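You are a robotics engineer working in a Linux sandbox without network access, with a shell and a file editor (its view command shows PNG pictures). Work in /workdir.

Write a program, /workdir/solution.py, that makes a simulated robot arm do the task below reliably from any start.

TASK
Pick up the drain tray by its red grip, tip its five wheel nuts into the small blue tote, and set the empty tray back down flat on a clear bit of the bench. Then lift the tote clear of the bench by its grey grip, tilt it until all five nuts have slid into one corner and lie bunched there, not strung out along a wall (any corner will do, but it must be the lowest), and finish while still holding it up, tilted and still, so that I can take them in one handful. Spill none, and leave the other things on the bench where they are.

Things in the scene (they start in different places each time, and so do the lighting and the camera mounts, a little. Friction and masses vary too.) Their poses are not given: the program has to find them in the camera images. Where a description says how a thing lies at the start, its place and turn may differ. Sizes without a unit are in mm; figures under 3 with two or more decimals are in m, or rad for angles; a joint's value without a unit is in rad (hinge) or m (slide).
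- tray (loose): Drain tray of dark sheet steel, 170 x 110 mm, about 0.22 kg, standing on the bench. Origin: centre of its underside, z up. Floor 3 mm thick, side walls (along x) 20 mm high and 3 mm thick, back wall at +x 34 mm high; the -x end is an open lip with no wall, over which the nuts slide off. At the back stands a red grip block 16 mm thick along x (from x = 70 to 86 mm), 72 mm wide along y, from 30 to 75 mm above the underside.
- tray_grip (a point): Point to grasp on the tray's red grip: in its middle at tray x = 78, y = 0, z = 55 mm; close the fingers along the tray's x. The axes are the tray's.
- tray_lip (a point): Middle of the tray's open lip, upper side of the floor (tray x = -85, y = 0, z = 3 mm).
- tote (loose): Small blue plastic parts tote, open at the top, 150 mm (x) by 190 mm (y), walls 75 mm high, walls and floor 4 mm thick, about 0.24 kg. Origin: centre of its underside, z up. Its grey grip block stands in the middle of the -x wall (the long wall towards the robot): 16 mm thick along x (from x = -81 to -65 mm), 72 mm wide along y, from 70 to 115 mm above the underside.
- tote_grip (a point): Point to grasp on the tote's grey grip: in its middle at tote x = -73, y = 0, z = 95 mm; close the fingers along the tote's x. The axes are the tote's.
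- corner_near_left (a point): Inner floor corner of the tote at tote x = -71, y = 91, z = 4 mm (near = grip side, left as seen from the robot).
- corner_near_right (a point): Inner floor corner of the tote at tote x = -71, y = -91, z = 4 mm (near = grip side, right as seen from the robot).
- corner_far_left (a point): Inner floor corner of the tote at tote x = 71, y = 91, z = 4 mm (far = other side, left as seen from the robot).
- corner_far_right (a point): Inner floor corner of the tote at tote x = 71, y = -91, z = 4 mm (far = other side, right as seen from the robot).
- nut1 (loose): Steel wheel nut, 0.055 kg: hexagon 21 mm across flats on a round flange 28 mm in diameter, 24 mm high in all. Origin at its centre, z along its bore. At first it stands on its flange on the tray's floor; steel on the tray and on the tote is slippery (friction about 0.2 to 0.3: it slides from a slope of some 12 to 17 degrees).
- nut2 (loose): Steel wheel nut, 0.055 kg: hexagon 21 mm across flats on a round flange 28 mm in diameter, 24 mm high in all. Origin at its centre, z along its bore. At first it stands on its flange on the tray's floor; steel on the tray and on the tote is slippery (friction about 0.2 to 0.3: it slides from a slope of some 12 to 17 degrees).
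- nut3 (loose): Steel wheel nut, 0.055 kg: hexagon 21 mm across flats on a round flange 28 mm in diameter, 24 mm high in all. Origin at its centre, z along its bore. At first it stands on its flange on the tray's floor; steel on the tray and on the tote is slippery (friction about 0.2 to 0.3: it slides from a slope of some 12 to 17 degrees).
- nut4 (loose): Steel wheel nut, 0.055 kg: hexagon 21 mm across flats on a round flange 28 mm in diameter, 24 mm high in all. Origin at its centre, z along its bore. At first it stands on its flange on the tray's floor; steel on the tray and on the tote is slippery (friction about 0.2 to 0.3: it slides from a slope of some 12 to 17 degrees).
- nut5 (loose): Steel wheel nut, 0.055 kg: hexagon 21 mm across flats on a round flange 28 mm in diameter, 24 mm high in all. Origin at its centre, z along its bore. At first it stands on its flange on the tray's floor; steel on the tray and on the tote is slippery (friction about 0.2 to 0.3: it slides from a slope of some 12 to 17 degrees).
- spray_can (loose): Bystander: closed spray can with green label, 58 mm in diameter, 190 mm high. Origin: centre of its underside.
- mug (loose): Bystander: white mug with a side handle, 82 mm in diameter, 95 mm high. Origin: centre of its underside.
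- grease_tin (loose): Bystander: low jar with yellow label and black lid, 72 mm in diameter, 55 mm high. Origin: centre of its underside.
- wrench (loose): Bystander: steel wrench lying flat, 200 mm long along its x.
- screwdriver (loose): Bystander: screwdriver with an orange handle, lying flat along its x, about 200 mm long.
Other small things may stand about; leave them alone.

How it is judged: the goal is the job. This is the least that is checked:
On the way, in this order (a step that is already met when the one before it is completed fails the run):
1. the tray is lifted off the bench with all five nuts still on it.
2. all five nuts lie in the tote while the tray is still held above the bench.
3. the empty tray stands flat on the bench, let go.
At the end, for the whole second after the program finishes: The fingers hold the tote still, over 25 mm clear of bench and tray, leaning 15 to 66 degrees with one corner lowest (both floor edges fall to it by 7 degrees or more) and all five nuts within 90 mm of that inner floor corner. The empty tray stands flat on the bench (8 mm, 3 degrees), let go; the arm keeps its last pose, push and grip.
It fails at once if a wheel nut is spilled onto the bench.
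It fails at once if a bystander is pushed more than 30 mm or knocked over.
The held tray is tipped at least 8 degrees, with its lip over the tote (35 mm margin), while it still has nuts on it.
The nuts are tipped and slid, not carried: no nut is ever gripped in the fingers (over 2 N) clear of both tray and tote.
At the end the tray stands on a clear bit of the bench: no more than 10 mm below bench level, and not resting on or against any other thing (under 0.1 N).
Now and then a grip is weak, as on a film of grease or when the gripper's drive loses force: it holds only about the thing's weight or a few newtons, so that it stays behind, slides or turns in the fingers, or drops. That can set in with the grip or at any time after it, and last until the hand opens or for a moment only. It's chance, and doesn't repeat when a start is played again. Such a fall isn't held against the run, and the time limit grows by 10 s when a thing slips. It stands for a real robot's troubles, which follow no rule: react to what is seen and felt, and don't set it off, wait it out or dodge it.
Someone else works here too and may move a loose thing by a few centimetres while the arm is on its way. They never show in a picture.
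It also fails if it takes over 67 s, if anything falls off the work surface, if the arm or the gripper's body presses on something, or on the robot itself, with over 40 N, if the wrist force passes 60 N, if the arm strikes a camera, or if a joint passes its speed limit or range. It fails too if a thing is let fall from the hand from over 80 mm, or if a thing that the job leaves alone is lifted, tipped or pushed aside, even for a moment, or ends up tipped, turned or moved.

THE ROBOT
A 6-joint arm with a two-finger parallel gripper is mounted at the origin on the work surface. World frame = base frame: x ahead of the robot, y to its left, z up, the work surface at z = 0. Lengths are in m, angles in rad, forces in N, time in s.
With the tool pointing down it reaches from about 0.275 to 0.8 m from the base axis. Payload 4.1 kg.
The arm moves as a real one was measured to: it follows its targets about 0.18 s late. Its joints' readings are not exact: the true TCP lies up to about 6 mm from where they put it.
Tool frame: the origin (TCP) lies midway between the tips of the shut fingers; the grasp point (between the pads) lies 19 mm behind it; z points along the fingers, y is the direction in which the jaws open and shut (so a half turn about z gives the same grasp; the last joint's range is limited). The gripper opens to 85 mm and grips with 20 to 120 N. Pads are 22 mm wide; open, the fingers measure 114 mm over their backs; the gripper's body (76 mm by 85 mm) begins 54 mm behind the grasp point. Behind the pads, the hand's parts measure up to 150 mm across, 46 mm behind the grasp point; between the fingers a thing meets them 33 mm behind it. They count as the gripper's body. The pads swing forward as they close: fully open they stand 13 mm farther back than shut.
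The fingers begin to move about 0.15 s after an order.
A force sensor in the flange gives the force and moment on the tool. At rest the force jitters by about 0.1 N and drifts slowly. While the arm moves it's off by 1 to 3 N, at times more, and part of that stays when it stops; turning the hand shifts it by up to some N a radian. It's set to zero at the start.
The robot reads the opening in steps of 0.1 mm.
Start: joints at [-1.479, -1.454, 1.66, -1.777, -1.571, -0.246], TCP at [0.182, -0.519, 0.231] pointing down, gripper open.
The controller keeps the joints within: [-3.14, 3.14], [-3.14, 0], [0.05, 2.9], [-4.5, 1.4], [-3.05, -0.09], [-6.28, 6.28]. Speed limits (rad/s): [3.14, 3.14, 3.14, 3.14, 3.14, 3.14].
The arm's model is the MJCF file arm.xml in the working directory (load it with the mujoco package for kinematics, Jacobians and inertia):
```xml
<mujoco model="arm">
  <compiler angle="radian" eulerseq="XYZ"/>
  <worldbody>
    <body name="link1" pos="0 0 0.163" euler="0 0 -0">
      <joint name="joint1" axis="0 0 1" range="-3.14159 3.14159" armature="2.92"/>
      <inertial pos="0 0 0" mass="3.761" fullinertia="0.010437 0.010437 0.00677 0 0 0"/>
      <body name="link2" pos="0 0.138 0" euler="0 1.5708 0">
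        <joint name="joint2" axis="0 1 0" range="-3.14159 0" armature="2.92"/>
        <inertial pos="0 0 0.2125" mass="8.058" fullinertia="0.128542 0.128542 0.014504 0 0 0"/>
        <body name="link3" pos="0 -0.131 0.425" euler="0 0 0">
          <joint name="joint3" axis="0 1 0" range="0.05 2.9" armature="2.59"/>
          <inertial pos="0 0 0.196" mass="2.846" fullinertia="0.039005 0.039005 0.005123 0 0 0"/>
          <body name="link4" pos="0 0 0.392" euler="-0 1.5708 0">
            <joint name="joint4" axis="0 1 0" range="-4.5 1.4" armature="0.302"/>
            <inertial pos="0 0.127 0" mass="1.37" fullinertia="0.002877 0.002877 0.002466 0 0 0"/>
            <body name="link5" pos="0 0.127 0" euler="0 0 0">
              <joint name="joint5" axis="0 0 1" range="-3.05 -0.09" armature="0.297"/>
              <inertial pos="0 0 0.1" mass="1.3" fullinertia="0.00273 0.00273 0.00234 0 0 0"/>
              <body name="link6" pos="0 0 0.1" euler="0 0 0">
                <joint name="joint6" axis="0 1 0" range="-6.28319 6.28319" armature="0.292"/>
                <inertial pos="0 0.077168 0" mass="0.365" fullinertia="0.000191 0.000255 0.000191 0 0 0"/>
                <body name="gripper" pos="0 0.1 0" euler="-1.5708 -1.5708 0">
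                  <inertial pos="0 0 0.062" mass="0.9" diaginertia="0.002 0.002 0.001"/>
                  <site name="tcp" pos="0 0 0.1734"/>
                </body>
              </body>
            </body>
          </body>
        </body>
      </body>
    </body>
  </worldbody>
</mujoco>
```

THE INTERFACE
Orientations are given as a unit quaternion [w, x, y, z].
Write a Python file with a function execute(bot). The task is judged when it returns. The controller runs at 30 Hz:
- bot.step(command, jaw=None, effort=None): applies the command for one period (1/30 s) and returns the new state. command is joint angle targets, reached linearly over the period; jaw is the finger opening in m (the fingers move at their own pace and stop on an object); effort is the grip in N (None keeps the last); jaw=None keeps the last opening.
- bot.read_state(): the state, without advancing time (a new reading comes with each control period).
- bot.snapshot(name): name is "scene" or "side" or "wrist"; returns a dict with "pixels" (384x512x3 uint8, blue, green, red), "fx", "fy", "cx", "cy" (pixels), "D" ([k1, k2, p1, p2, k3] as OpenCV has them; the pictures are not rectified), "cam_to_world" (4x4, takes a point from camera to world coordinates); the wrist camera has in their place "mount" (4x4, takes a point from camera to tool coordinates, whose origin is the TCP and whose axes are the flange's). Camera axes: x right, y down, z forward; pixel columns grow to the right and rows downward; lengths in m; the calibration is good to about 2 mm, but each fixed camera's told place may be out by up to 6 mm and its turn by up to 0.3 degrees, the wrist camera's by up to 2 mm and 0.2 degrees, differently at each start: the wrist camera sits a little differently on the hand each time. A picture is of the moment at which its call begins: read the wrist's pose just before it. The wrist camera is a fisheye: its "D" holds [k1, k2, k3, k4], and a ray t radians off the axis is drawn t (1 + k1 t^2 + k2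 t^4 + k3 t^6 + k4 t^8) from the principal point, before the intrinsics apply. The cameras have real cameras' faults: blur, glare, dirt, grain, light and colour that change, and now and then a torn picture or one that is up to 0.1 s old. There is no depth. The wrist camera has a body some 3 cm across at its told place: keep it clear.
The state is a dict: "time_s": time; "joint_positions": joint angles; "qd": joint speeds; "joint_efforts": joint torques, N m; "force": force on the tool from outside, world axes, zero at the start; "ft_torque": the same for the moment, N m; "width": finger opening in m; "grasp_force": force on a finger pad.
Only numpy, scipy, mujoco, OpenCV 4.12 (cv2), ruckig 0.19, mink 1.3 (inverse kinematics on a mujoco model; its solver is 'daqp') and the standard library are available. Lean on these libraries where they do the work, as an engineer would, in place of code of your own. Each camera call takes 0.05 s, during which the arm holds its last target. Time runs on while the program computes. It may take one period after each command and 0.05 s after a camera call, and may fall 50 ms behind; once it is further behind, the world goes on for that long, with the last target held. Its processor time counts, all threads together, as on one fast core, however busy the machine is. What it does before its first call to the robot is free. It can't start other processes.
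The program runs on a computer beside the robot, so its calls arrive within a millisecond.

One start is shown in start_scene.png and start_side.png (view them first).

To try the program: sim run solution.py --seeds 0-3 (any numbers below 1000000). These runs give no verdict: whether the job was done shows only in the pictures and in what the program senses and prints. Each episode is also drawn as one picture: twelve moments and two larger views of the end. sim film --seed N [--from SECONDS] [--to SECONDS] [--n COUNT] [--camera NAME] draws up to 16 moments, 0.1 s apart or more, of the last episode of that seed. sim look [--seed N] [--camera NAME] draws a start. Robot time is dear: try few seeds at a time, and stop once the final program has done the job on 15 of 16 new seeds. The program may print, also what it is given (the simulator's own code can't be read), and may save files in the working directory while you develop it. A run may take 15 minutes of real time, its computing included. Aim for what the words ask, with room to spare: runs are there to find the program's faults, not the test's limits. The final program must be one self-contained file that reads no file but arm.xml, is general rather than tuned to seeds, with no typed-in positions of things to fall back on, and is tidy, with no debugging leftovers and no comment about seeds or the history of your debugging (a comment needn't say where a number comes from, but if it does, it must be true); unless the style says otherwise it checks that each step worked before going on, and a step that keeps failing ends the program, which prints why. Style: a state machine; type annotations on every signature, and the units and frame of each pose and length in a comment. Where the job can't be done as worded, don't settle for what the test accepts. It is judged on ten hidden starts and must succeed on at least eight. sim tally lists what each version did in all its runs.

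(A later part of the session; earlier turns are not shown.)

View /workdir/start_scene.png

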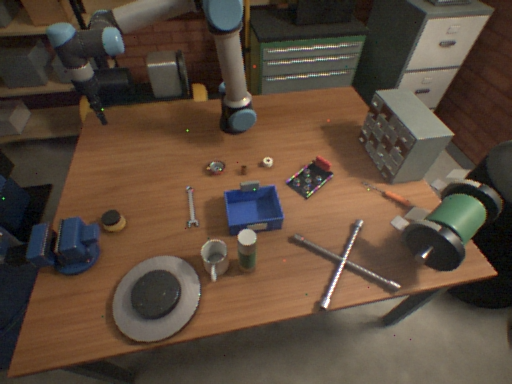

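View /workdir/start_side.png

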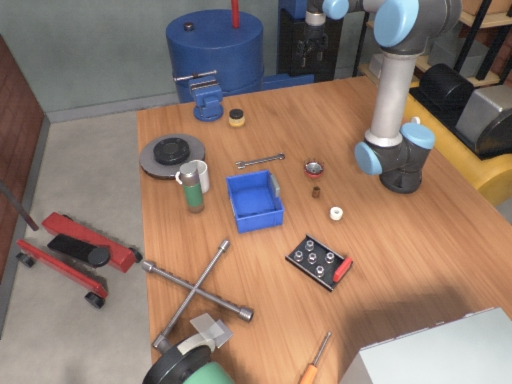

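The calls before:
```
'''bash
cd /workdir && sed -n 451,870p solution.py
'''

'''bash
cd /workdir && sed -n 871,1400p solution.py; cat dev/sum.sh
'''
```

```text
    """A millimetre grid over the floor of a thing at this pose (m, world), at the height of a nut's centre.

    limits: [x or y, low or high] in mm, thing's frame. Returns maps [x, y] of the spots (m, thing's frame), of
    their pixels and of whether they are in clear sight.
    """
    xs, ys = (np.arange(low, high + 1) / 1000 for low, high in limits)
    spots, shape = grid(xs, ys, [0.015]), (len(xs), len(ys))
    points, eye = apply(where, spots), apply(inverse(where), view.camera[:3, 3])
    past_grip = ray_hits(eye, spots - eye, thing.boxes[1:2] + np.array([-0.003, 0.003]))[:, 0] > 1
    seen = cv2.erode((view.sees(points) & past_grip).reshape(shape).astype(np.uint8), disc(9))
    return spots.reshape(*shape, 3), view.project(points).reshape(*shape, 2), seen


def tray_is_empty(view: View, where: Array) -> bool:
    """Whether no nut shows on the tray at this pose (m, world): bright, with edges that run every way."""
    _, pixel, seen = floor_pixels(view, TRAY, where, np.array([(-76, 62), (-46, 46)]))
    light = cv2.medianBlur(sample(view.light, pixel), 5)
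    bright = cv2.morphologyEx(light, cv2.MORPH_TOPHAT, disc(41)) > 0.3
    edges = seen & bright & (cv2.morphologyEx(light, cv2.MORPH_GRADIENT, disc(3)) > 0.1)
    filled = cv2.morphologyEx(np.pad(edges, 20), cv2.MORPH_CLOSE, disc(21))
    area = cv2.morphologyEx(filled, cv2.MORPH_OPEN, disc(11)).sum()
    gx, gy = np.gradient(cv2.GaussianBlur(light, (0, 0), 1)) * seen[None]
    xx, xy, yy = (cv2.blur(product, (23, 23)) for product in (gx * gx, gx * gy, gy * gy))
    weaker_way = (xx + yy) / 2 - np.hypot((xx - yy) / 2, xy)  # low on the floor's ribs, which all run one way
    return bool(area < NUT_AREA / 2 or weaker_way.max() < 0.048 ** 2)


def nut_likeness(light: Array, blue: Array, seen: Array) -> Array:
    """Map (1 mm cells) of how much a spot on the tote's floor looks like a nut's centre, from 0 to about 1.

    Nuts mirror the blue walls and the floor has grey glare, so a round outline counts for more than colour.
    """
    gradients = [np.gradient(cv2.GaussianBlur(plane, (0, 0), 1.2)) for plane in (light, blue)]
    xx, xy, yy = (sum(g[i] * g[j] for g in gradients) * seen for i, j in ((0, 0), (0, 1), (1, 1)))
    contrast = np.sqrt(xx + yy)
    u, v = np.mgrid[-17:18, -17:18]
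    radius = np.hypot(u, v)
    arcs = []
    for c, s in zip(np.cos(np.arange(8) * np.pi / 4), np.sin(np.arange(8) * np.pi / 4)):
        arc = np.exp(-((radius - 13) / 2.5) ** 2) * (u * c + v * s > radius * np.cos(np.pi / 8))
        across = np.sqrt(np.maximum(c * c * xx + 2 * c * s * xy + s * s * yy, 0)) / (contrast + 0.04)
        arcs.append(correlate(across.astype(np.float32), arc / arc.sum()))
    grey = np.clip(cv2.morphologyEx(blue, cv2.MORPH_BLACKHAT, disc(51)), 0, 0.7)
    face = 0.3 * contrast / (contrast + 0.04) + 0.25 * grey
    return np.sort(arcs, axis=0)[1:7].mean(0) + correlate(face.astype(np.float32), (radius < 11) / (radius < 11).sum())


def heap_in_tote(view: View, where: Array, corner: Array) -> Array:
    """Centres (x, y in m, tote frame) of up to five touching nuts in the tilted tote at this pose (m, world).

    corner: the signs of the low corner's x and y. No nut can rest apart from the heap on a floor this steep.
    """
    spots, pixel, seen = floor_pixels(view, TOTE, where, np.array([(-62, 86), (-94, 94)]))
    spots = spots[..., :2]
    blue = cv2.medianBlur(sample(-view.yellower - view.redder / 2, pixel), 5)
    blue /= max(float(np.median(blue[seen > 0])), 0.25)
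    score = nut_likeness(cv2.medianBlur(sample(view.light, pixel), 5), blue, seen)
    score *= seen * (np.abs(spots) < TOTE_INSIDE - 0.007).all(-1)
    peaks = []
    while len(peaks) < NUTS + 2 and score.max() > 0.45:
        peaks.append(spots.reshape(-1, 2)[score.argmax()])
        score[np.linalg.norm(spots - peaks[-1], axis=-1) < 0.023] = 0
    peaks = np.array(peaks).reshape(-1, 2)
    touching = np.linalg.norm(peaks[:, None] - peaks, axis=-1) < 0.036
    in_heap = np.linalg.norm(peaks - corner * TOTE_INSIDE, axis=1) < 0.07
    for _ in peaks:
        in_heap = touching @ in_heap
    return peaks[in_heap][:NUTS]


def clutter(view: View, patch: Patch) -> Array:
    """Map of the patch: 0 on bare wood, 1 on or next to anything else, NaN where the view does not reach."""
    points, shape = patch.points(0.008), (len(patch.offsets),) * 2
    pixel, seen = view.project(points), view.sees(points)
    redder, yellower = sample(view.redder, pixel) - view.wood[0], sample(view.yellower, pixel) - view.wood[1]
    odd = seen * np.clip((np.abs(redder + yellower) + np.abs(redder - yellower) / 2 - 0.2) / 0.15, 0, 1)
    return np.where(seen.reshape(shape), cv2.dilate(odd.reshape(shape), disc(5)), np.nan)


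# ------------------------------------------------------------------------------------------ planning

GRASP_DEPTH = 0.019  # m, from the TCP back to the point between the pads
# Spheres around the hand and the wrist camera: x, y, z (m, tool frame) and radius (m).
HAND = np.array([(0, 45, -20, 16), (0, -45, -20, 16), (0, 55, -65, 24), (0, -55, -65, 24), (0, 0, -110, 46),
                 (0, 0, -170, 46), (66, 8, -142, 26)]) / 1000
TRAVEL_HEIGHT = 0.25  # m, world z of the empty hand's TCP on its way: above the spray can
CARRY_HEIGHT = 0.126  # m, world z of the carried tray's lowest point: above the mug and the tote's grip
CARRY_TILT = np.radians(-3)  # rad, lip up
POUR_TILT = np.radians(34)  # rad, lip down
CAN_ROOM, CAN_LEAST = 0.035, 0.015  # m from the spray can: what is wanted, and what will do
STEEPEST_GRASP = np.radians(45)  # rad off the vertical; beyond it the wrist sweeps low over the bench
HOLD_LEAN = np.radians(47)  # rad, the tote's last lean
HOLD_HEIGHT = 0.060  # m, world z of the tilted tote's lowest point


def grasp_in(thing: Thing, side: int) -> Array:
    """The TCP's pose (m, thing's frame) on its grip; side (+1 or -1) is the thing's y that the camera is on."""
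    return flat(thing.grip[0], 0, side * np.pi / 2, thing.grip[2] - GRASP_DEPTH) @ pose(rotvec=(np.pi, 0, 0))


def can_clearance(can: Array, points: Array, radii: Array | float = 0.0) -> float:
    """Least distance (m) between the can at x, y (m, world) and spheres at the points (m, world)."""
    aside = np.linalg.norm(points[:, :2] - can, axis=1) - CAN_RADIUS
    return float(np.min(np.maximum(aside, points[:, 2] - CAN_HEIGHT) - radii))


def hand_clearance(can: Array, tool: Array) -> float:
    """Least distance (m) between the can and the hand with its TCP at this pose (m, world)."""
    return can_clearance(can, apply(tool, HAND[:, :3]), HAND[:, 3])


def tray_clearance(can: Array, tray: Array, tool_in_tray: Array) -> float:
    """Least distance (m) between the can and the tray at this pose (m, world) with the hand that holds it."""
    return min(can_clearance(can, apply(tray, TRAY_RIM)), hand_clearance(can, tray @ tool_in_tray))


def line(start: Array, end: Array, via: Array | None = None, turn: float | None = None) -> Path:
    """Path between two poses (m, world), straight or bowed towards a point `via` (m, world).

    `turn` (rad) is the turn about world z to make on the way; by default the shorter one.
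    """
    turn = wrap(yaw_of(end) - yaw_of(start)) if turn is None else turn
    rest = Rotation.from_matrix((flat(0, 0, turn) @ start)[:3, :3].T @ end[:3, :3]).as_rotvec()
    a, c = start[:3, 3], end[:3, 3]
    b = (a + c) / 2 if via is None else via

    def path(s: float) -> Array:
        """Pose (m, world) at progress s."""
        out = flat(0, 0, s * turn) @ start @ pose(rotvec=s * rest)
        out[:3, 3] = (1 - s) ** 2 * a + 2 * s * (1 - s) * b + s * s * c
        return out
    return path


def carried(level: Array) -> Array:
    """The tray's carrying pose (m, world) above a level pose on the bench."""
    about_back_edge = pose(-TRAY_LIP, (0, -CARRY_TILT, 0)) @ pose(TRAY_LIP)
    return flat(*level[:2, 3], yaw_of(level), CARRY_HEIGHT) @ about_back_edge


def plan_carry(start: Array, end: Array, turns: Sequence[float], can: Array, tool_in_tray: Array) -> Path | None:
    """Shortest path of the tray between two poses (m, world) that keeps away from the can and within reach.

    turns: the turns (rad) about world z that it may make on the way, in order of preference.
    """
    wanted = min(CAN_ROOM, *(tray_clearance(can, tray, tool_in_tray) - 0.003 for tray in (start, end)))
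    middle = (start[:3, 3] + end[:3, 3]) / 2
    bows = grid(np.linspace(-0.3, 0.3, 7), np.linspace(-0.3, 0.3, 7), [0.0, 0.2, 0.4])
    bows = bows[np.argsort(np.linalg.norm(bows, axis=1))]
    for room, bow, turn in itertools.product((wanted, min(wanted, CAN_LEAST)), bows, turns):
        path = line(start, end, middle + bow, turn)
        if all(tray_clearance(can, tray, tool_in_tray) >= room
               and REACH[0] < np.linalg.norm((tray @ tool_in_tray)[:2, 3]) < REACH[1]
               for tray in map(path, np.linspace(0.04, 0.96, 24))):
            return path
    return None


def headroom(points: Array) -> Array:
    """Height (m) that the tray's underside keeps above points (m, tote frame) in and around the tote."""
    margin = 0.009
    beyond_wall = (np.abs(points[:, :2]) - TOTE_INSIDE).max(1)
    beyond_grip = (np.abs(points[:, :2] - TOTE.grip[:2]) - (0.008, 0.036)).max(1)
    # The tote's grip; the mug, should it stand by the tote; the rim; the nuts on the floor.
    return np.select([beyond_grip < margin, beyond_wall > 0.016, beyond_wall > -margin], [0.115, 0.095, 0.076],
                     0.050) + margin


def tipped(lip: Array, tilt: float) -> Array:
    """The tray's lowest safe pose (m, tote frame) at a tilt (rad), its lip at the level pose `lip` (m, tote)."""
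    tray = lip @ pose(rotvec=(0, -tilt, 0)) @ pose(-TRAY_LIP)
    points = apply(tray, TRAY_UNDERSIDE)
    return raised(tray, float(np.max(headroom(points) - points[:, 2])))


def plan_pour(tote: Array, tray: Array, can: Array, tool_in_tray: Array) -> Array | None:
    """Where to hold the lip (level pose, m, tote frame): low, well inside the walls and away from the can."""
    exits = grid([0.0, -0.04], [-0.038, 0.038], [0.0])  # m, lip frame: where nuts leave it and pass the rim
    best, found = np.inf, None
    for skew, end, x, y in itertools.product(np.radians([0, 10, -10, 20, -20, 30, -30, 40, -40]), (1, -1),
                                             (0.003, -0.005, 0.011), (0.035, 0.048)):
        lip = flat(x, end * y, end * np.pi / 2 + skew)
        inside = (TOTE_INSIDE - np.abs(apply(lip, exits)[:, :2])).min()
        swing = abs(wrap(yaw_of(tote @ lip) - yaw_of(tray)))
        cost = 0.02 * swing + 0.03 * abs(skew) + 1.5 * max(0.03 - inside, 0)  # m of lip height that it is worth
        if inside < 0.010 or cost + 0.06 > best:
            continue
        poses = [tote @ tipped(lip, tilt) for tilt in (0.0, POUR_TILT / 2, POUR_TILT)]
        room = min(tray_clearance(can, where, tool_in_tray) for where in poses)
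        radius = np.linalg.norm((poses[0] @ tool_in_tray)[:2, 3])
        cost += apply(poses[1], TRAY_LIP)[2] + 3 * max(CAN_ROOM - room, 0)
        if room > CAN_LEAST and REACH[0] < radius < REACH[1] - 0.03 and cost < best:
            best, found = cost, lip
    return found


def plan_place(views: Sequence[View], home: Array, tote: Array, can: Array, tool_in_tray: Array) -> Array:
    """Where to set the tray (m, world): `home` (m, world), where it stood, or else the clearest spot near it."""
    patch = Patch(home[:2, 3], 0.24, 0.004)
    points, shape = patch.points(0), (len(patch.offsets),) * 2
    for view in views:
        view.block(TOTE.boxes, tote)
        view.block(np.array([[(-CAN_RADIUS, CAN_RADIUS)] * 2 + [(0, CAN_HEIGHT)]]), flat(*can, 0))
    maps = np.ma.masked_invalid([clutter(view, patch) for view in views])
    was_tray = (np.abs(apply(inverse(home), points)[:, :2]) < (0.092, 0.062)).all(1).reshape(shape)
    near_tote = (np.abs(apply(inverse(tote), points)[:, :2]) < (0.089, 0.109)).all(1).reshape(shape)
    agreed = maps.min(0).filled(0) * (maps.count(0) > 1)  # glare fools one view at a time
    if np.maximum(agreed, near_tote)[was_tray].sum() < 4 and tray_clearance(can, home, tool_in_tray) > CAN_LEAST:
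        return home
    taken = np.maximum(np.where(was_tray, agreed, maps.mean(0).filled(0.3)), near_tote).astype(np.float32)
    shift = np.linalg.norm(points - home[:3, 3], axis=1)
    options = []
    for skew in np.radians([0, -12, 12]):
        outside = patch.outside(TRAY.boxes[0], yaw_of(home) + skew)
        cost = correlate(taken, np.clip(1 - outside / 0.02, 0, 1)).ravel() + 300 * shift + 30 * abs(skew)
        options += [(cost[i], *points[i, :2], yaw_of(home) + skew) for i in np.flatnonzero(shift < 0.07)]
    for _, x, y, yaw in sorted(options):
        spot = flat(x, y, yaw)
        if (tray_clearance(can, spot, tool_in_tray) > CAN_LEAST
                and REACH[0] < np.linalg.norm((spot @ tool_in_tray)[:2, 3]) < REACH[1]):
            return spot
    return home


def leaning(tote: Array, corner: Array, lean: float) -> Array:
    """The held tote's pose (m, world) above its place on the bench, `tote` (m, world).

    Its floor falls by lean (rad) towards the corner with the given signs of x and y; if negative, away from it.
    On that corner's sides it stays above its own place, which is known to be free.
    """
    turned = pose(rotvec=lean * np.array([-corner[1], corner[0], 0]) / np.sqrt(2))
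    hull = apply(turned, np.vstack([grid(*TOTE.boxes[0]), grid(*TOTE.boxes[2])]))
    overhang = (hull[:, :2] * corner).max(0) - TOTE.boxes[2, :2, 1] + 0.015 * abs(lean)
    # The wrist leans outwards with it, so a far tote is drawn in to spare the arm its full stretch.
    overhang[0] += np.clip(np.linalg.norm(tote[:2, 3]) - 0.53, 0, 0.08) * max(lean, 0) / HOLD_LEAN
    return tote @ pose((*(-corner * overhang), HOLD_HEIGHT - hull[:, 2].min())) @ turned


# ----------------------------------------------------------------------------------------------- arm

PERIOD = 1 / 30  # s
OPEN, AJAR = 0.085, 0.052  # m, finger openings
GRIP_FORCE = 100.0  # N
BRAKING = 1.0  # m/s^2, too gentle to slide the nuts
KNOCK = 25.0  # N, a change of force during a move that stops it
LEVER = 0.2  # m of path that a radian of turning counts for


class Failure(Exception):
    """A step did not work and may be tried again."""


class Slip(Exception):
    """The held thing is no longer firmly in the fingers."""


class Arm:
    """Cartesian moves, the gripper and the cameras."""

    def __init__(self, bot: Any) -> None:
        self.model = mujoco.MjModel.from_xml_path("arm.xml")
        self.solver = mink.Configuration(self.model)
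        self.reading = mink.Configuration(self.model)
        self.task = mink.FrameTask("tcp", "site", position_cost=1.0, orientation_cost=0.3)
        self.limits = [mink.ConfigurationLimit(self.model, min_distance_from_limits=0.02)]
        self.bot = bot
        self.state: dict[str, Any] = bot.read_state()
        self.joints = np.array(self.state["joint_positions"])  # rad, as last ordered
        self.jaw = OPEN  # m, as last ordered
        self.watch: Callable[[], None] | None = None  # called after every period

    def tool_at(self, joints: Array) -> Array:
        """The TCP's pose (m, world) at these joint angles (rad)."""
        self.reading.update(np.array(joints))
        return self.reading.get_transform_frame_to_world("tcp", "site").as_matrix()

    @property
    def tool(self) -> Array:
        """The TCP's pose (m, world) as read."""
        return self.tool_at(self.state["joint_positions"])

    @property
    def target(self) -> Array:
        """The TCP's pose (m, world) as last ordered."""
        return self.tool_at(self.joints)

    @property
    def force(self) -> Array:
        """Force on the tool (N, world)."""
        return np.array(self.state["force"])

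    def tick(self) -> None:
        self.state = self.bot.step(self.joints, jaw=self.jaw, effort=GRIP_FORCE)
        if self.watch:
            self.watch()

    def aim(self, tool: Array) -> None:
        """Order the next period's TCP pose (m, world)."""
        self.solver.update(self.joints)
        self.task.set_target(mink.SE3.from_matrix(tool))
        for _ in range(3):
            velocity = mink.solve_ik(self.solver, [self.task], 1.0, "daqp", damping=1e-6, limits=self.limits)
            self.solver.integrate_inplace(velocity, 1.0)
        distance, turn = gap(self.tool_at(self.solver.q), tool)
        if distance > 0.01 or turn > 0.05:
            raise Failure("a pose is out of the arm's reach")
        step = self.solver.q - self.joints
        self.joints = self.joints + step * min(1.0, 2.4 * PERIOD / (np.abs(step).max() + 1e-9))
        self.tick()

    def follow(self, path: Path, speed: float, accel: float, until: Callable[[], bool] | None = None) -> bool:
        """Move the TCP along a path within speed (m/s) and accel (m/s^2); True if `until` ended it early."""
        knots = np.linspace(0, 1, 25)
        steps = [gap(a, b) for a, b in itertools.pairwise(map(path, knots))]
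        travelled = np.cumsum([0.0] + [np.hypot(d, LEVER * turn) + 1e-6 for d, turn in steps])
        request, timing = ruckig.InputParameter(1), ruckig.Trajectory(1)
        request.current_position, request.target_position = [0.0], [travelled[-1]]
        request.max_velocity, request.max_acceleration, request.max_jerk = [speed], [accel], [6 * accel]
        ruckig.Ruckig(1).calculate(request, timing)
        before = self.force
        for t in np.arange(PERIOD, timing.duration + PERIOD, PERIOD):
            (along,), (pace,), _ = timing.at_time(min(t, timing.duration))
            try:
                self.aim(path(float(np.interp(along, travelled, knots))))
            except Slip:
                self.watch = None
                for pace in np.arange(pace, 0, -BRAKING * PERIOD)[1:]:
                    along += pace * PERIOD
                    self.aim(path(float(np.interp(along, travelled, knots))))
                raise
            if until and until():
                return True
            if np.linalg.norm(self.force - before) > KNOCK:
                self.halt()
                raise Failure("the hand pressed on something")
        return False

    def turns_to(self, tool: Array) -> list[float]:
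        """The sensible turns (rad) about world z that reach a TCP pose (m, world) in the last joint's range."""
        start = self.target
        short = wrap(yaw_of(tool) - yaw_of(start))
        long = short - np.copysign(2 * np.pi, short)
        swing = wrap(np.arctan2(tool[1, 3], tool[0, 3]) - np.arctan2(start[1, 3], start[0, 3]))  # of the base
        limit = self.model.jnt_range[5, 1] - 0.6
        if abs(short) > 0.3 and abs(self.joints[5] + swing - short) > limit:
            return [long]
        return [short, long] if abs(short) > 2 and abs(self.joints[5] + swing - long) < limit else [short]

    def move(self, tool: Array, speed: float = 0.4, accel: float = 0.9) -> None:
        """Move the TCP straight to a pose (m, world)."""
        self.follow(line(self.target, tool, turn=self.turns_to(tool)[0]), speed, accel)

    def halt(self) -> None:
        """Stay where the arm is now instead of where it was last ordered."""
        self.joints = np.array(self.state["joint_positions"])

    def wait(self, seconds: float) -> None:
        for _ in range(round(seconds / PERIOD)):
            self.tick()

    def settle(self) -> None:
        """Wait until the arm has stood still for as long as a picture can be old."""
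        still = 0
        for _ in range(30):
            self.tick()
            resting = np.abs(self.state["qd"]).max() < 0.02
            still = still + 1 if resting and np.abs(self.joints - self.state["joint_positions"]).max() < 0.006 else 0
            if still >= 3:
                return

    def descend(self, tool: Array, speed: float, limit: float) -> bool:
        """Move down to a TCP pose (m, world); stop and return True if pushed up by more than limit (N)."""
        rest = self.force[2]

        def pushed() -> bool:
            return bool(self.force[2] - rest > limit)

        touched = self.follow(line(self.target, tool), speed, 0.6, pushed)
        for _ in range(6):
            if not touched:
                self.tick()
                touched = pushed()
        if touched:
            self.halt()
        return touched

    def fingers(self, opening: float) -> None:
        """Move the fingers to an opening (m), or until they press on something."""
        self.jaw = opening
        self.wait(0.2)
        for _ in range(50):
            before = self.state["width"]
            self.tick()
            stalled = abs(self.state["width"] - before) < 2e-4 and self.state["grasp_force"] > 0.6 * GRIP_FORCE
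            if abs(self.state["width"] - opening) < 0.004 or (stalled and opening < before):
                return

    def look(self, *cameras: str) -> list[View]:
        shots = []
        for name in cameras:
            self.state = self.bot.read_state()
            shots.append((self.bot.snapshot(name), self.tool, self.state["width"]))
        return [View(*shot) for shot in shots]


# ----------------------------------------------------------------------------------------------- job

WEIGHT = {TRAY: 0.22 * 9.81, TOTE: 0.24 * 9.81}  # N, empty
NUT_WEIGHT = 0.055 * 9.81  # N
BUNCH_RADIUS = 0.079  # m from the corner to a nut's centre: three in a row fit, four do not
SCATTER_LEANS = np.radians([27, 23, 29, 21, 25])  # rad, one for each try at breaking up a row of nuts
LAST_REGROUP = 60.0  # s, the latest time at which there is room for one more
TRIES = 4


class Step(Enum):
    SURVEY = auto()
    PICK_TRAY = auto()
    CARRY_TRAY = auto()
    POUR = auto()
```

```text
    PLACE_TRAY = auto()
    CHECK_TRAY = auto()
    FIND_FALLEN_TRAY = auto()
    PICK_TOTE = auto()
    TILT_TOTE = auto()
    CHECK_BUNCH = auto()
    REGROUP = auto()
    PLACE_TOTE = auto()
    RECOVER = auto()
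    WITHDRAW = auto()
    DONE = auto()


@dataclass
class Hold:
    """A thing in the fingers."""
    thing: Thing
    tool_in_thing: Array  # m, the TCP's pose in the thing's frame
    seen_in_tool: Array  # m, the thing's pose in the tool frame as the wrist camera last fitted it
    matched: float  # the share of its outline found in the first such fit
    width: float  # m, the finger opening on it
    trusted: bool = True  # False once it has slipped


class Job:
    """The state machine: each step is a method that does its part, checks it and names the next step."""

    def __init__(self, bot: Any) -> None:
        self.arm = Arm(bot)
        self.where: dict[Thing, Array] = {}  # m, world: where each thing stands or was picked up
        self.can = np.zeros(2)  # m, world x and y
        self.hold: Hold | None = None
        self.lip = np.eye(4)  # m, tote frame: level pose of the tray's lip for the pour
        self.corner: Array | None = None  # signs of the chosen corner's x and y (tote frame), once tipping began
        self.lean = 0.0  # rad, of the held tote towards that corner
        self.home = np.eye(4)  # m, world: where the tray last stood clear
        self.poured = False
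        self.fallen = False  # the tray was dropped and has not been set down since
        self.failures: Counter[Step] = Counter()
        self.regroups = 0

    def run(self) -> None:
        step = Step.SURVEY
        while step is not Step.DONE:
            try:
                step = getattr(self, step.name.lower())()
            except Failure as trouble:
                self.complain(step, str(trouble))
            except Slip as trouble:
                self.complain(step, str(trouble))
                step = Step.RECOVER
            for failing, count in self.failures.items():
                if count >= TRIES:
                    self.say(f"giving up: {failing.name} failed {count} times")
                    return

    def complain(self, step: Step, why: str) -> None:
        self.failures[step] += 1
        self.say(f"{step.name}: {why}")

    def say(self, text: str) -> None:
        print(f"[{self.arm.state['time_s']:4.1f} s] {text}")

    # -------------------------------------------------------------------------------------- sensing

    def look(self, *cameras: str) -> list[View]:
        """Views that know what the held thing hides."""
        views = self.arm.look(*cameras)
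        if self.hold:
            for view in views:
                view.block(self.hold.thing.boxes, self.held_pose())
        return views

    def refind(self, thing: Thing) -> Array:
        """Update and return the pose (m, world) of a thing that is not held, by the wrist camera if that sees it."""
        last = self.where[thing]
        for cameras, near in ((("wrist",), last), (("wrist", "side", "scene"), last), (("side", "scene"), None)):
            if not is_level(last):
                where, matched = fit(self.look("wrist", "side", "scene"), thing, last, ANY_WAY)
                found = where if matched > 0.45 and lean_of(where) < STEEPEST_GRASP else None
            else:
                found = locate(self.look(*cameras), thing, near)
            if found is not None:
                self.where[thing] = found
                return found
        raise Failure(f"the {thing.name} is not seen")

    def refind_can(self, views: Sequence[View]) -> None:
        found = find_can(views, Patch(self.can, 0.12, 0.005))
        self.can = self.can if found is None else found

    def held_pose(self) -> Array:
        """Pose (m, world) of the held thing."""
        return self.arm.target @ inverse(self.hold.tool_in_thing)

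    def feel_grip(self) -> None:
        """Raise Slip if the fingers' opening or force has changed; after a slip, only if they are empty."""
        state, hold = self.arm.state, self.hold
        if state["width"] < GRIP_THICKNESS / 2:
            raise Slip(f"the {hold.thing.name} has left the fingers")
        if hold.trusted and (abs(state["width"] - hold.width) > 0.0015 or state["grasp_force"] < GRIP_FORCE / 2):
            raise Slip(f"the grip gave: {state['grasp_force']:.0f} N at {state['width'] * 1000:.1f} mm")

    def see_grip(self) -> tuple[View, Array]:
        """Look at the held thing: the view, and its pose (m, world) there.

        If two pictures in a row show that it has moved in the fingers, the hold is brought up to date, and Slip
        is raised unless it had slipped before.
        """
        hold, thing = self.hold, self.hold.thing
        grip = pose(thing.grip)
        rolls = (0, 0.3, -0.3, 0.6, -0.6) if 3 in thing.play else (0,)
        for _ in range(2):
            view, = self.arm.look("wrist")
            expected = self.arm.tool @ hold.seen_in_tool
            guesses = [expected @ grip @ pose((0, 0, -slide), (roll, 0, 0)) @ inverse(grip)
                       for roll, slide in grid(rolls, (0, 0.02))]
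            where, matched = best_fit([view], thing, guesses, thing.play, 0.7 * hold.matched)
            moved = inverse(expected @ grip) @ where @ grip
            moved[2, 3] = min(moved[2, 3], 0)  # what lies behind it can make it look nearer; it cannot slide up
            shift, turn = gap(np.eye(4), moved)
            if shift < thing.slack and turn < np.radians(6):
                return view, expected @ grip @ moved @ inverse(grip)
        moved = grip @ moved @ inverse(grip)
        hold.seen_in_tool, hold.tool_in_thing = hold.seen_in_tool @ moved, inverse(moved) @ hold.tool_in_thing
        if hold.trusted:
            raise Slip(f"the {thing.name} moved in the fingers: {shift * 1000:.0f} mm, {np.degrees(turn):.0f} deg")
        return view, where

    def tote_was_moved(self) -> bool:
        """Whether the tote, under the held tray, is seen away from its known place."""
        known = self.where[TOTE]
        for _ in range(2):
            found = locate(self.look("wrist", "scene"), TOTE, known)
            if found is None or gap(known, found)[0] < 0.012:
                return False
            self.arm.settle()
        return True

    def downward_force(self) -> float:
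        """The pull (N, along world -z) on the resting tool, averaged over a few periods."""
        readings = []
        for _ in range(4):
            self.arm.tick()
            readings.append(-self.arm.force[2])
        return float(np.mean(readings))

    # -------------------------------------------------------------------------------------- handling

    def convey(self, path: Path, speed: float, accel: float) -> None:
        """Move the held thing along a path (m, world) within the TCP's speed (m/s) and accel (m/s^2)."""
        self.arm.watch = self.feel_grip
        self.arm.follow(lambda s: path(s) @ self.hold.tool_in_thing, speed, accel)

    def travel(self, tool: Array) -> None:
        """Bring the empty hand to a TCP pose (m, world), over the top of everything unless it is near."""
        start = self.arm.target
        if np.linalg.norm(start[:2, 3] - tool[:2, 3]) > 0.08 or gap(start, tool)[1] > 0.8:
            if start[2, 3] < TRAVEL_HEIGHT - 0.03:
                self.arm.move(raised(start, TRAVEL_HEIGHT - start[2, 3]), 0.5, 1.5)
            self.arm.move(raised(tool, TRAVEL_HEIGHT - tool[2, 3]), 0.6, 1.3)
        self.arm.move(tool, 0.4, 1.2)
        self.arm.settle()

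    def pick(self, thing: Thing, side: int) -> float:
        """Grasp a thing with the camera on the given side of it, lift it a little and return its weight (N)."""
        arm, grasp = self.arm, grasp_in(thing, side)
        arm.jaw = OPEN if is_level(self.where[thing]) else AJAR  # leaning, a finger is near the bench
        for _ in range(TRIES):  # it may be moved while the hand closes in
            aimed = self.where[thing] @ grasp
            self.travel(aimed @ pose((0, 0, -0.06)))
            if gap(aimed, self.refind(thing) @ grasp)[0] < 0.012:
                break
        where = self.where[thing]
        arm.move(where @ grasp @ pose((0, 0, -0.045)))
        if arm.descend(where @ grasp, 0.05, 8):
            self.let_go()
            raise Failure(f"the hand met something on its way down to the {thing.name}")
        arm.settle()
        found = locate(arm.look("wrist"), thing, where) if is_level(where) else None
        if found is not None and gap(where @ grasp, found @ grasp)[0] > 0.008:
            self.where[thing] = found
            self.let_go()
            raise Failure(f"the {thing.name} was moved")
        unloaded = self.downward_force()
        arm.fingers(0.0)
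        arm.wait(0.1)
        if abs(arm.state["width"] - GRIP_THICKNESS) > 0.004 or arm.state["grasp_force"] < GRIP_FORCE / 2:
            felt = f"{arm.state['grasp_force']:.0f} N at {arm.state['width'] * 1000:.1f} mm"
            self.let_go()
            raise Failure(f"no firm grip on the {thing.name}: {felt}")
        seen, matched = fit(arm.look("wrist"), thing, arm.tool @ inverse(grasp), thing.play)
        self.hold = Hold(thing, grasp, inverse(arm.tool) @ seen, matched, arm.state["width"])
        if thing is TRAY and not self.fallen:
            self.home = where
        self.convey(line(where, raised(where, 0.018)), 0.06, 0.3)
        arm.settle()
        load = self.downward_force() - unloaded
        self.see_grip()
        if load < 0.5 * WEIGHT[thing]:
            raise Slip(f"the {thing.name} stayed behind: the hand carries only {load:.1f} N")
        return load

    def set_down(self, spot: Array) -> None:
        """Lower the held thing to a level pose (m, world) until the bench is felt, and let go."""
        arm, hold = self.arm, self.hold
        if not hold.trusted:  # it may hang as much as the grip's height lower than it did
            self.lower_to(spot, 0.045)
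            self.see_grip()
        doubt = 0.010 if hold.trusted else 0.016  # m, in the thing's height
        self.lower_to(spot, doubt)
        arm.watch = None
        arm.descend(raised(spot, -0.4 * doubt) @ hold.tool_in_thing, 0.018, 2.5)
        self.where[hold.thing] = spot
        self.let_go()

    def lower_to(self, spot: Array, height: float) -> None:
        """Bring the held thing to rest level and at most this high (m) above a pose on the bench (m, world)."""
        start = self.held_pose()
        self.convey(line(start, raised(spot, float(np.clip(start[2, 3], 0, height)))), 0.2, 0.7)
        self.arm.settle()

    def let_go(self) -> None:
        """Open the fingers and draw them straight back."""
        self.arm.watch = self.hold = None
        self.arm.fingers(max(self.arm.jaw, AJAR))
        self.arm.move(self.arm.target @ pose((0, 0, -0.08)), 0.3, 1.0)

    def carry_to(self, level: Array, speed: float, accel: float) -> None:
        """Carry the tray round the can to above a level pose (m, world), within speed (m/s) and accel (m/s^2)."""
        start, end, grasp = self.held_pose(), carried(level), self.hold.tool_in_thing
        path = plan_carry(start, end, self.arm.turns_to(end @ grasp), self.can, grasp)
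        if path is None:
            raise Failure("no way round the spray can")
        self.convey(path, speed, accel)

    def level_tray(self, speed: float, accel: float) -> None:
        """Bring the tray to its carrying height and tilt where it is, within speed (m/s) and accel (m/s^2)."""
        tray = self.held_pose()
        lip = flat(*apply(tray, TRAY_LIP)[:2], yaw_of(tray))
        at_lip = line(tray @ pose(TRAY_LIP), carried(lip @ pose(-TRAY_LIP)) @ pose(TRAY_LIP))
        self.convey(lambda s: at_lip(s) @ pose(-TRAY_LIP), speed, accel)

    def lean_tote(self, lean: float, speed: float, accel: float) -> None:
        """Change the held tote's lean (rad) within the TCP's speed (m/s) and accel (m/s^2)."""
        start = self.lean
        self.convey(lambda s: leaning(self.where[TOTE], self.corner, start + s * (lean - start)), speed, accel)
        self.lean = lean

    # ---------------------------------------------------------------------------------------- steps

    def survey(self) -> Step:
        """Find the things with the fixed cameras; failing that, add a look from above."""
        cameras = ["scene", "side"]
        if self.failures[Step.SURVEY]:
            self.travel(pose((np.mean(REACH), 0, TRAVEL_HEIGHT + 0.1), (np.pi, 0, 0)))
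            cameras.append("wrist")
        views = self.look(*cameras)
        tray, tote, can = locate(views, TRAY), locate(views, TOTE), find_can(views, WORKSPACE)
        for name, found in (("tray", tray), ("tote", tote), ("spray can", can)):
            if found is None:
                raise Failure(f"the {name} is not seen")
        self.where, self.can = {TRAY: tray, TOTE: tote}, can
        return Step.PICK_TRAY

    def pick_tray(self) -> Step:
        """Grasp the tray the way round that needs less turning, unless the camera would then be near the can."""
        def awkwardness(side: int) -> float:
            tool = self.where[TRAY] @ grasp_in(TRAY, side)
            crowding = max(0.025 - hand_clearance(self.can, tool), 0)  # m
            return abs(wrap(yaw_of(tool) - yaw_of(self.arm.target))) + 500 * crowding

        self.pick(TRAY, min((-1, 1), key=awkwardness))
        return Step.PLACE_TRAY if self.poured else Step.CARRY_TRAY

    def carry_tray(self) -> Step:
        """Bring the lip over the tote, and look again there in case the tote or the can was moved."""
        self.level_tray(0.15, 0.4)
        for _ in range(TRIES):
            self.arm.settle()
            self.see_grip()
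            views = self.look("wrist", "side", "scene")
            tote = locate(views, TOTE, self.where[TOTE])
            if tote is None:
                raise Failure("the tote is not seen")
            self.refind_can(views)
            self.where[TOTE] = tote
            lip = plan_pour(tote, self.held_pose(), self.can, self.hold.tool_in_thing)
            if lip is None:
                raise Failure("there is no room to pour")
            self.lip, level = lip, tote @ lip @ pose(-TRAY_LIP)
            distance, turn = gap(self.held_pose(), carried(level))
            if distance > 0.004:
                self.carry_to(level, 0.2, 0.35)
            if distance < 0.03 and turn < 0.3:
                return Step.POUR
        raise Failure("the tote's place does not hold still")

    def pour(self) -> Step:
        """Tip in stages, watching the tote and the grip, and steeper at the end should any nut stay."""
        stages = np.radians([6, 12, 19, 34, 42, 50])
        self.convey(line(self.held_pose(), self.where[TOTE] @ tipped(self.lip, stages[0])), 0.12, 0.3)
        for tilt, steeper in itertools.pairwise(stages):
            if tilt < POUR_TILT:
                if self.tote_was_moved():
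                    self.complain(Step.POUR, "the tote was moved")
                    return Step.CARRY_TRAY
                self.see_grip()
            self.corner = np.array([1.0, -np.sign(self.lip[1, 3])])  # far side, at the end the nuts slide towards
            self.convey(lambda s: self.where[TOTE] @ tipped(self.lip, tilt + s * (steeper - tilt)), 0.05, 0.3)
            if steeper >= POUR_TILT:
                self.arm.settle()
                self.arm.wait(0.2)
                view, = self.arm.look("wrist")
                if tray_is_empty(view, self.held_pose()):
                    break
        else:
            self.complain(Step.POUR, "something still shows on the tray; it will be looked at on the bench")
        self.poured = True
        return Step.PLACE_TRAY

    def place_tray(self) -> Step:
        """Set the tray down: empty, on the clearest spot; after a slip with nuts on it, back where it stood."""
        spot, pace = self.home, (0.3, 0.7) if self.poured else (0.2, 0.4)
        if self.poured or np.linalg.norm(self.held_pose()[:2, 3] - spot[:2, 3]) > 0.02:
            self.level_tray(*pace)
            if self.poured:
                self.arm.settle()
                self.see_grip()
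                views = self.look("wrist", "side", "scene")
                self.refind_can(views)
                spot = plan_place(views, self.home, self.where[TOTE], self.can, self.hold.tool_in_thing)
            self.carry_to(spot, *pace)
        self.set_down(spot)
        self.fallen = False
        return Step.CHECK_TRAY

    def check_tray(self) -> Step:
        """See from above that the tray stands flat and empty."""
        self.arm.settle()
        tray = self.refind(TRAY)
        views = self.look("wrist", "side")
        seen, _ = fit(views, TRAY, tray, ANY_WAY)
        expected_empty = self.poured
        self.poured = self.corner is not None and tray_is_empty(views[0], tray)
        if expected_empty and not self.poured:
            self.complain(Step.POUR, "nuts are still on the tray")
        if self.poured and lean_of(seen) > np.radians(5):
            self.complain(Step.PLACE_TRAY, "the tray does not stand flat")
            return Step.PICK_TRAY
        return Step.PICK_TOTE if self.poured else Step.PICK_TRAY

    def find_fallen_tray(self) -> Step:
        """Find a dropped tray, flat or leaning, to pick it up again."""
        self.arm.settle()
        views = self.look("wrist", "side", "scene")
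        last = self.where[TRAY]
        standing = locate(views, TRAY, flat(*last[:2, 3], yaw_of(last)))
        lying = locate_fallen_tray(views, last)
        if standing is None and lying is None:
            raise Failure("the fallen tray is not seen")
        is_flat = standing is not None and (lying is None or lean_of(lying) < np.radians(8))
        if not is_flat and lean_of(lying) > STEEPEST_GRASP:
            raise Failure(f"the fallen tray leans {np.degrees(lean_of(lying)):.0f} deg: its grip is out of safe reach")
        self.where[TRAY] = standing if is_flat else lying
        return Step.PICK_TRAY

    def pick_tote(self) -> Step:
        load = self.pick(TOTE, int(self.corner[1]))
        if load < 0.75 * (WEIGHT[TOTE] + NUTS * NUT_WEIGHT):
            self.complain(Step.PICK_TOTE, f"the tote weighs only {load:.1f} N: it is slipping, or nuts were spilled")
            return Step.PLACE_TOTE
        return Step.TILT_TOTE

    def tilt_tote(self) -> Step:
        self.lean = 0.0
        self.convey(line(self.held_pose(), leaning(self.where[TOTE], self.corner, self.lean)), 0.15, 0.5)
        self.lean_tote(HOLD_LEAN, 0.13, 0.6)
        return Step.CHECK_BUNCH

    def check_bunch(self) -> Step:
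        """Done when the tote stays put in the fingers and the heap of nuts is close to the corner."""
        self.arm.watch = self.feel_grip
        self.arm.settle()
        _, earlier = self.see_grip()
        self.arm.wait(0.4)
        view, tote = self.see_grip()
        shift, turn = gap(earlier, tote)
        if shift > 0.002 or turn > np.radians(1):
            raise (Slip if self.failures[Step.CHECK_BUNCH] else Failure)("the tote does not hold still")
        nuts = heap_in_tote(view, tote, self.corner)
        if len(nuts) < NUTS - 1:  # one may lie under another
            raise Failure(f"only {len(nuts)} nuts show in the corner")
        reach = float(np.linalg.norm(nuts - self.corner * TOTE_INSIDE, axis=1).max())
        if reach < BUNCH_RADIUS:
            self.say(f"done: the farthest nut is {reach * 1000:.0f} mm from the low corner")
            return Step.DONE
        self.say(f"the nuts are strung out to {reach * 1000:.0f} mm from the corner")
        if self.regroups >= len(SCATTER_LEANS) or self.arm.state["time_s"] > LAST_REGROUP:
            self.say("giving up: no more tries are left to bunch them")
            return Step.DONE
        return Step.REGROUP

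    def regroup(self) -> Step:
        """Lean the other way for a moment, so that the row of nuts breaks up, and slide them in again."""
        self.lean_tote(-SCATTER_LEANS[self.regroups], 0.28, 0.8)
        self.regroups += 1
        self.lean_tote(HOLD_LEAN, 0.28, 0.8)
        return Step.CHECK_BUNCH

    def place_tote(self) -> Step:
        """Put the tote back after a slip, to grasp it afresh."""
        place = self.where[TOTE]
        if lean_of(self.held_pose()) > np.radians(10):
            self.arm.settle()
            self.see_grip()
            self.convey(line(self.held_pose(), raised(place, HOLD_HEIGHT)), 0.25, 0.8)
        self.set_down(place)
        return Step.PICK_TOTE

    def recover(self) -> Step:
        """After a slip: find a dropped thing again, or put a held one down for a fresh grip."""
        thing, self.hold.trusted = self.hold.thing, False
        if self.arm.state["width"] > GRIP_THICKNESS / 2:
            return Step.PLACE_TRAY if thing is TRAY else Step.PLACE_TOTE
        if thing is TRAY:
            self.where[TRAY], self.fallen = self.held_pose(), True
        self.arm.watch = self.hold = None
        return Step.WITHDRAW

    def withdraw(self) -> Step:
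        """Raise the empty hand away from a dropped thing."""
        self.arm.jaw = OPEN
        tool = self.arm.target
        self.arm.move(flat(*tool[:2, 3], yaw_of(tool), TRAVEL_HEIGHT) @ pose(rotvec=(np.pi, 0, 0)), 0.3, 1.0)
        return Step.FIND_FALLEN_TRAY if self.fallen else Step.PICK_TOTE


def execute(bot: Any) -> None:
    Job(bot).run()
grep -v "see_grip\|drawn\|load\|touch\|tote_moved\|creep\| lip \| home \|   tray (" out.txt; echo grip; grep see_grip out.txt | awk '{print $(NF-2),$(NF-1),$NF}' | sort -n | tail -5 | xargs; echo moved; grep tote_moved out.txt | awk '{print $NF}' | sort -n | xargs
```

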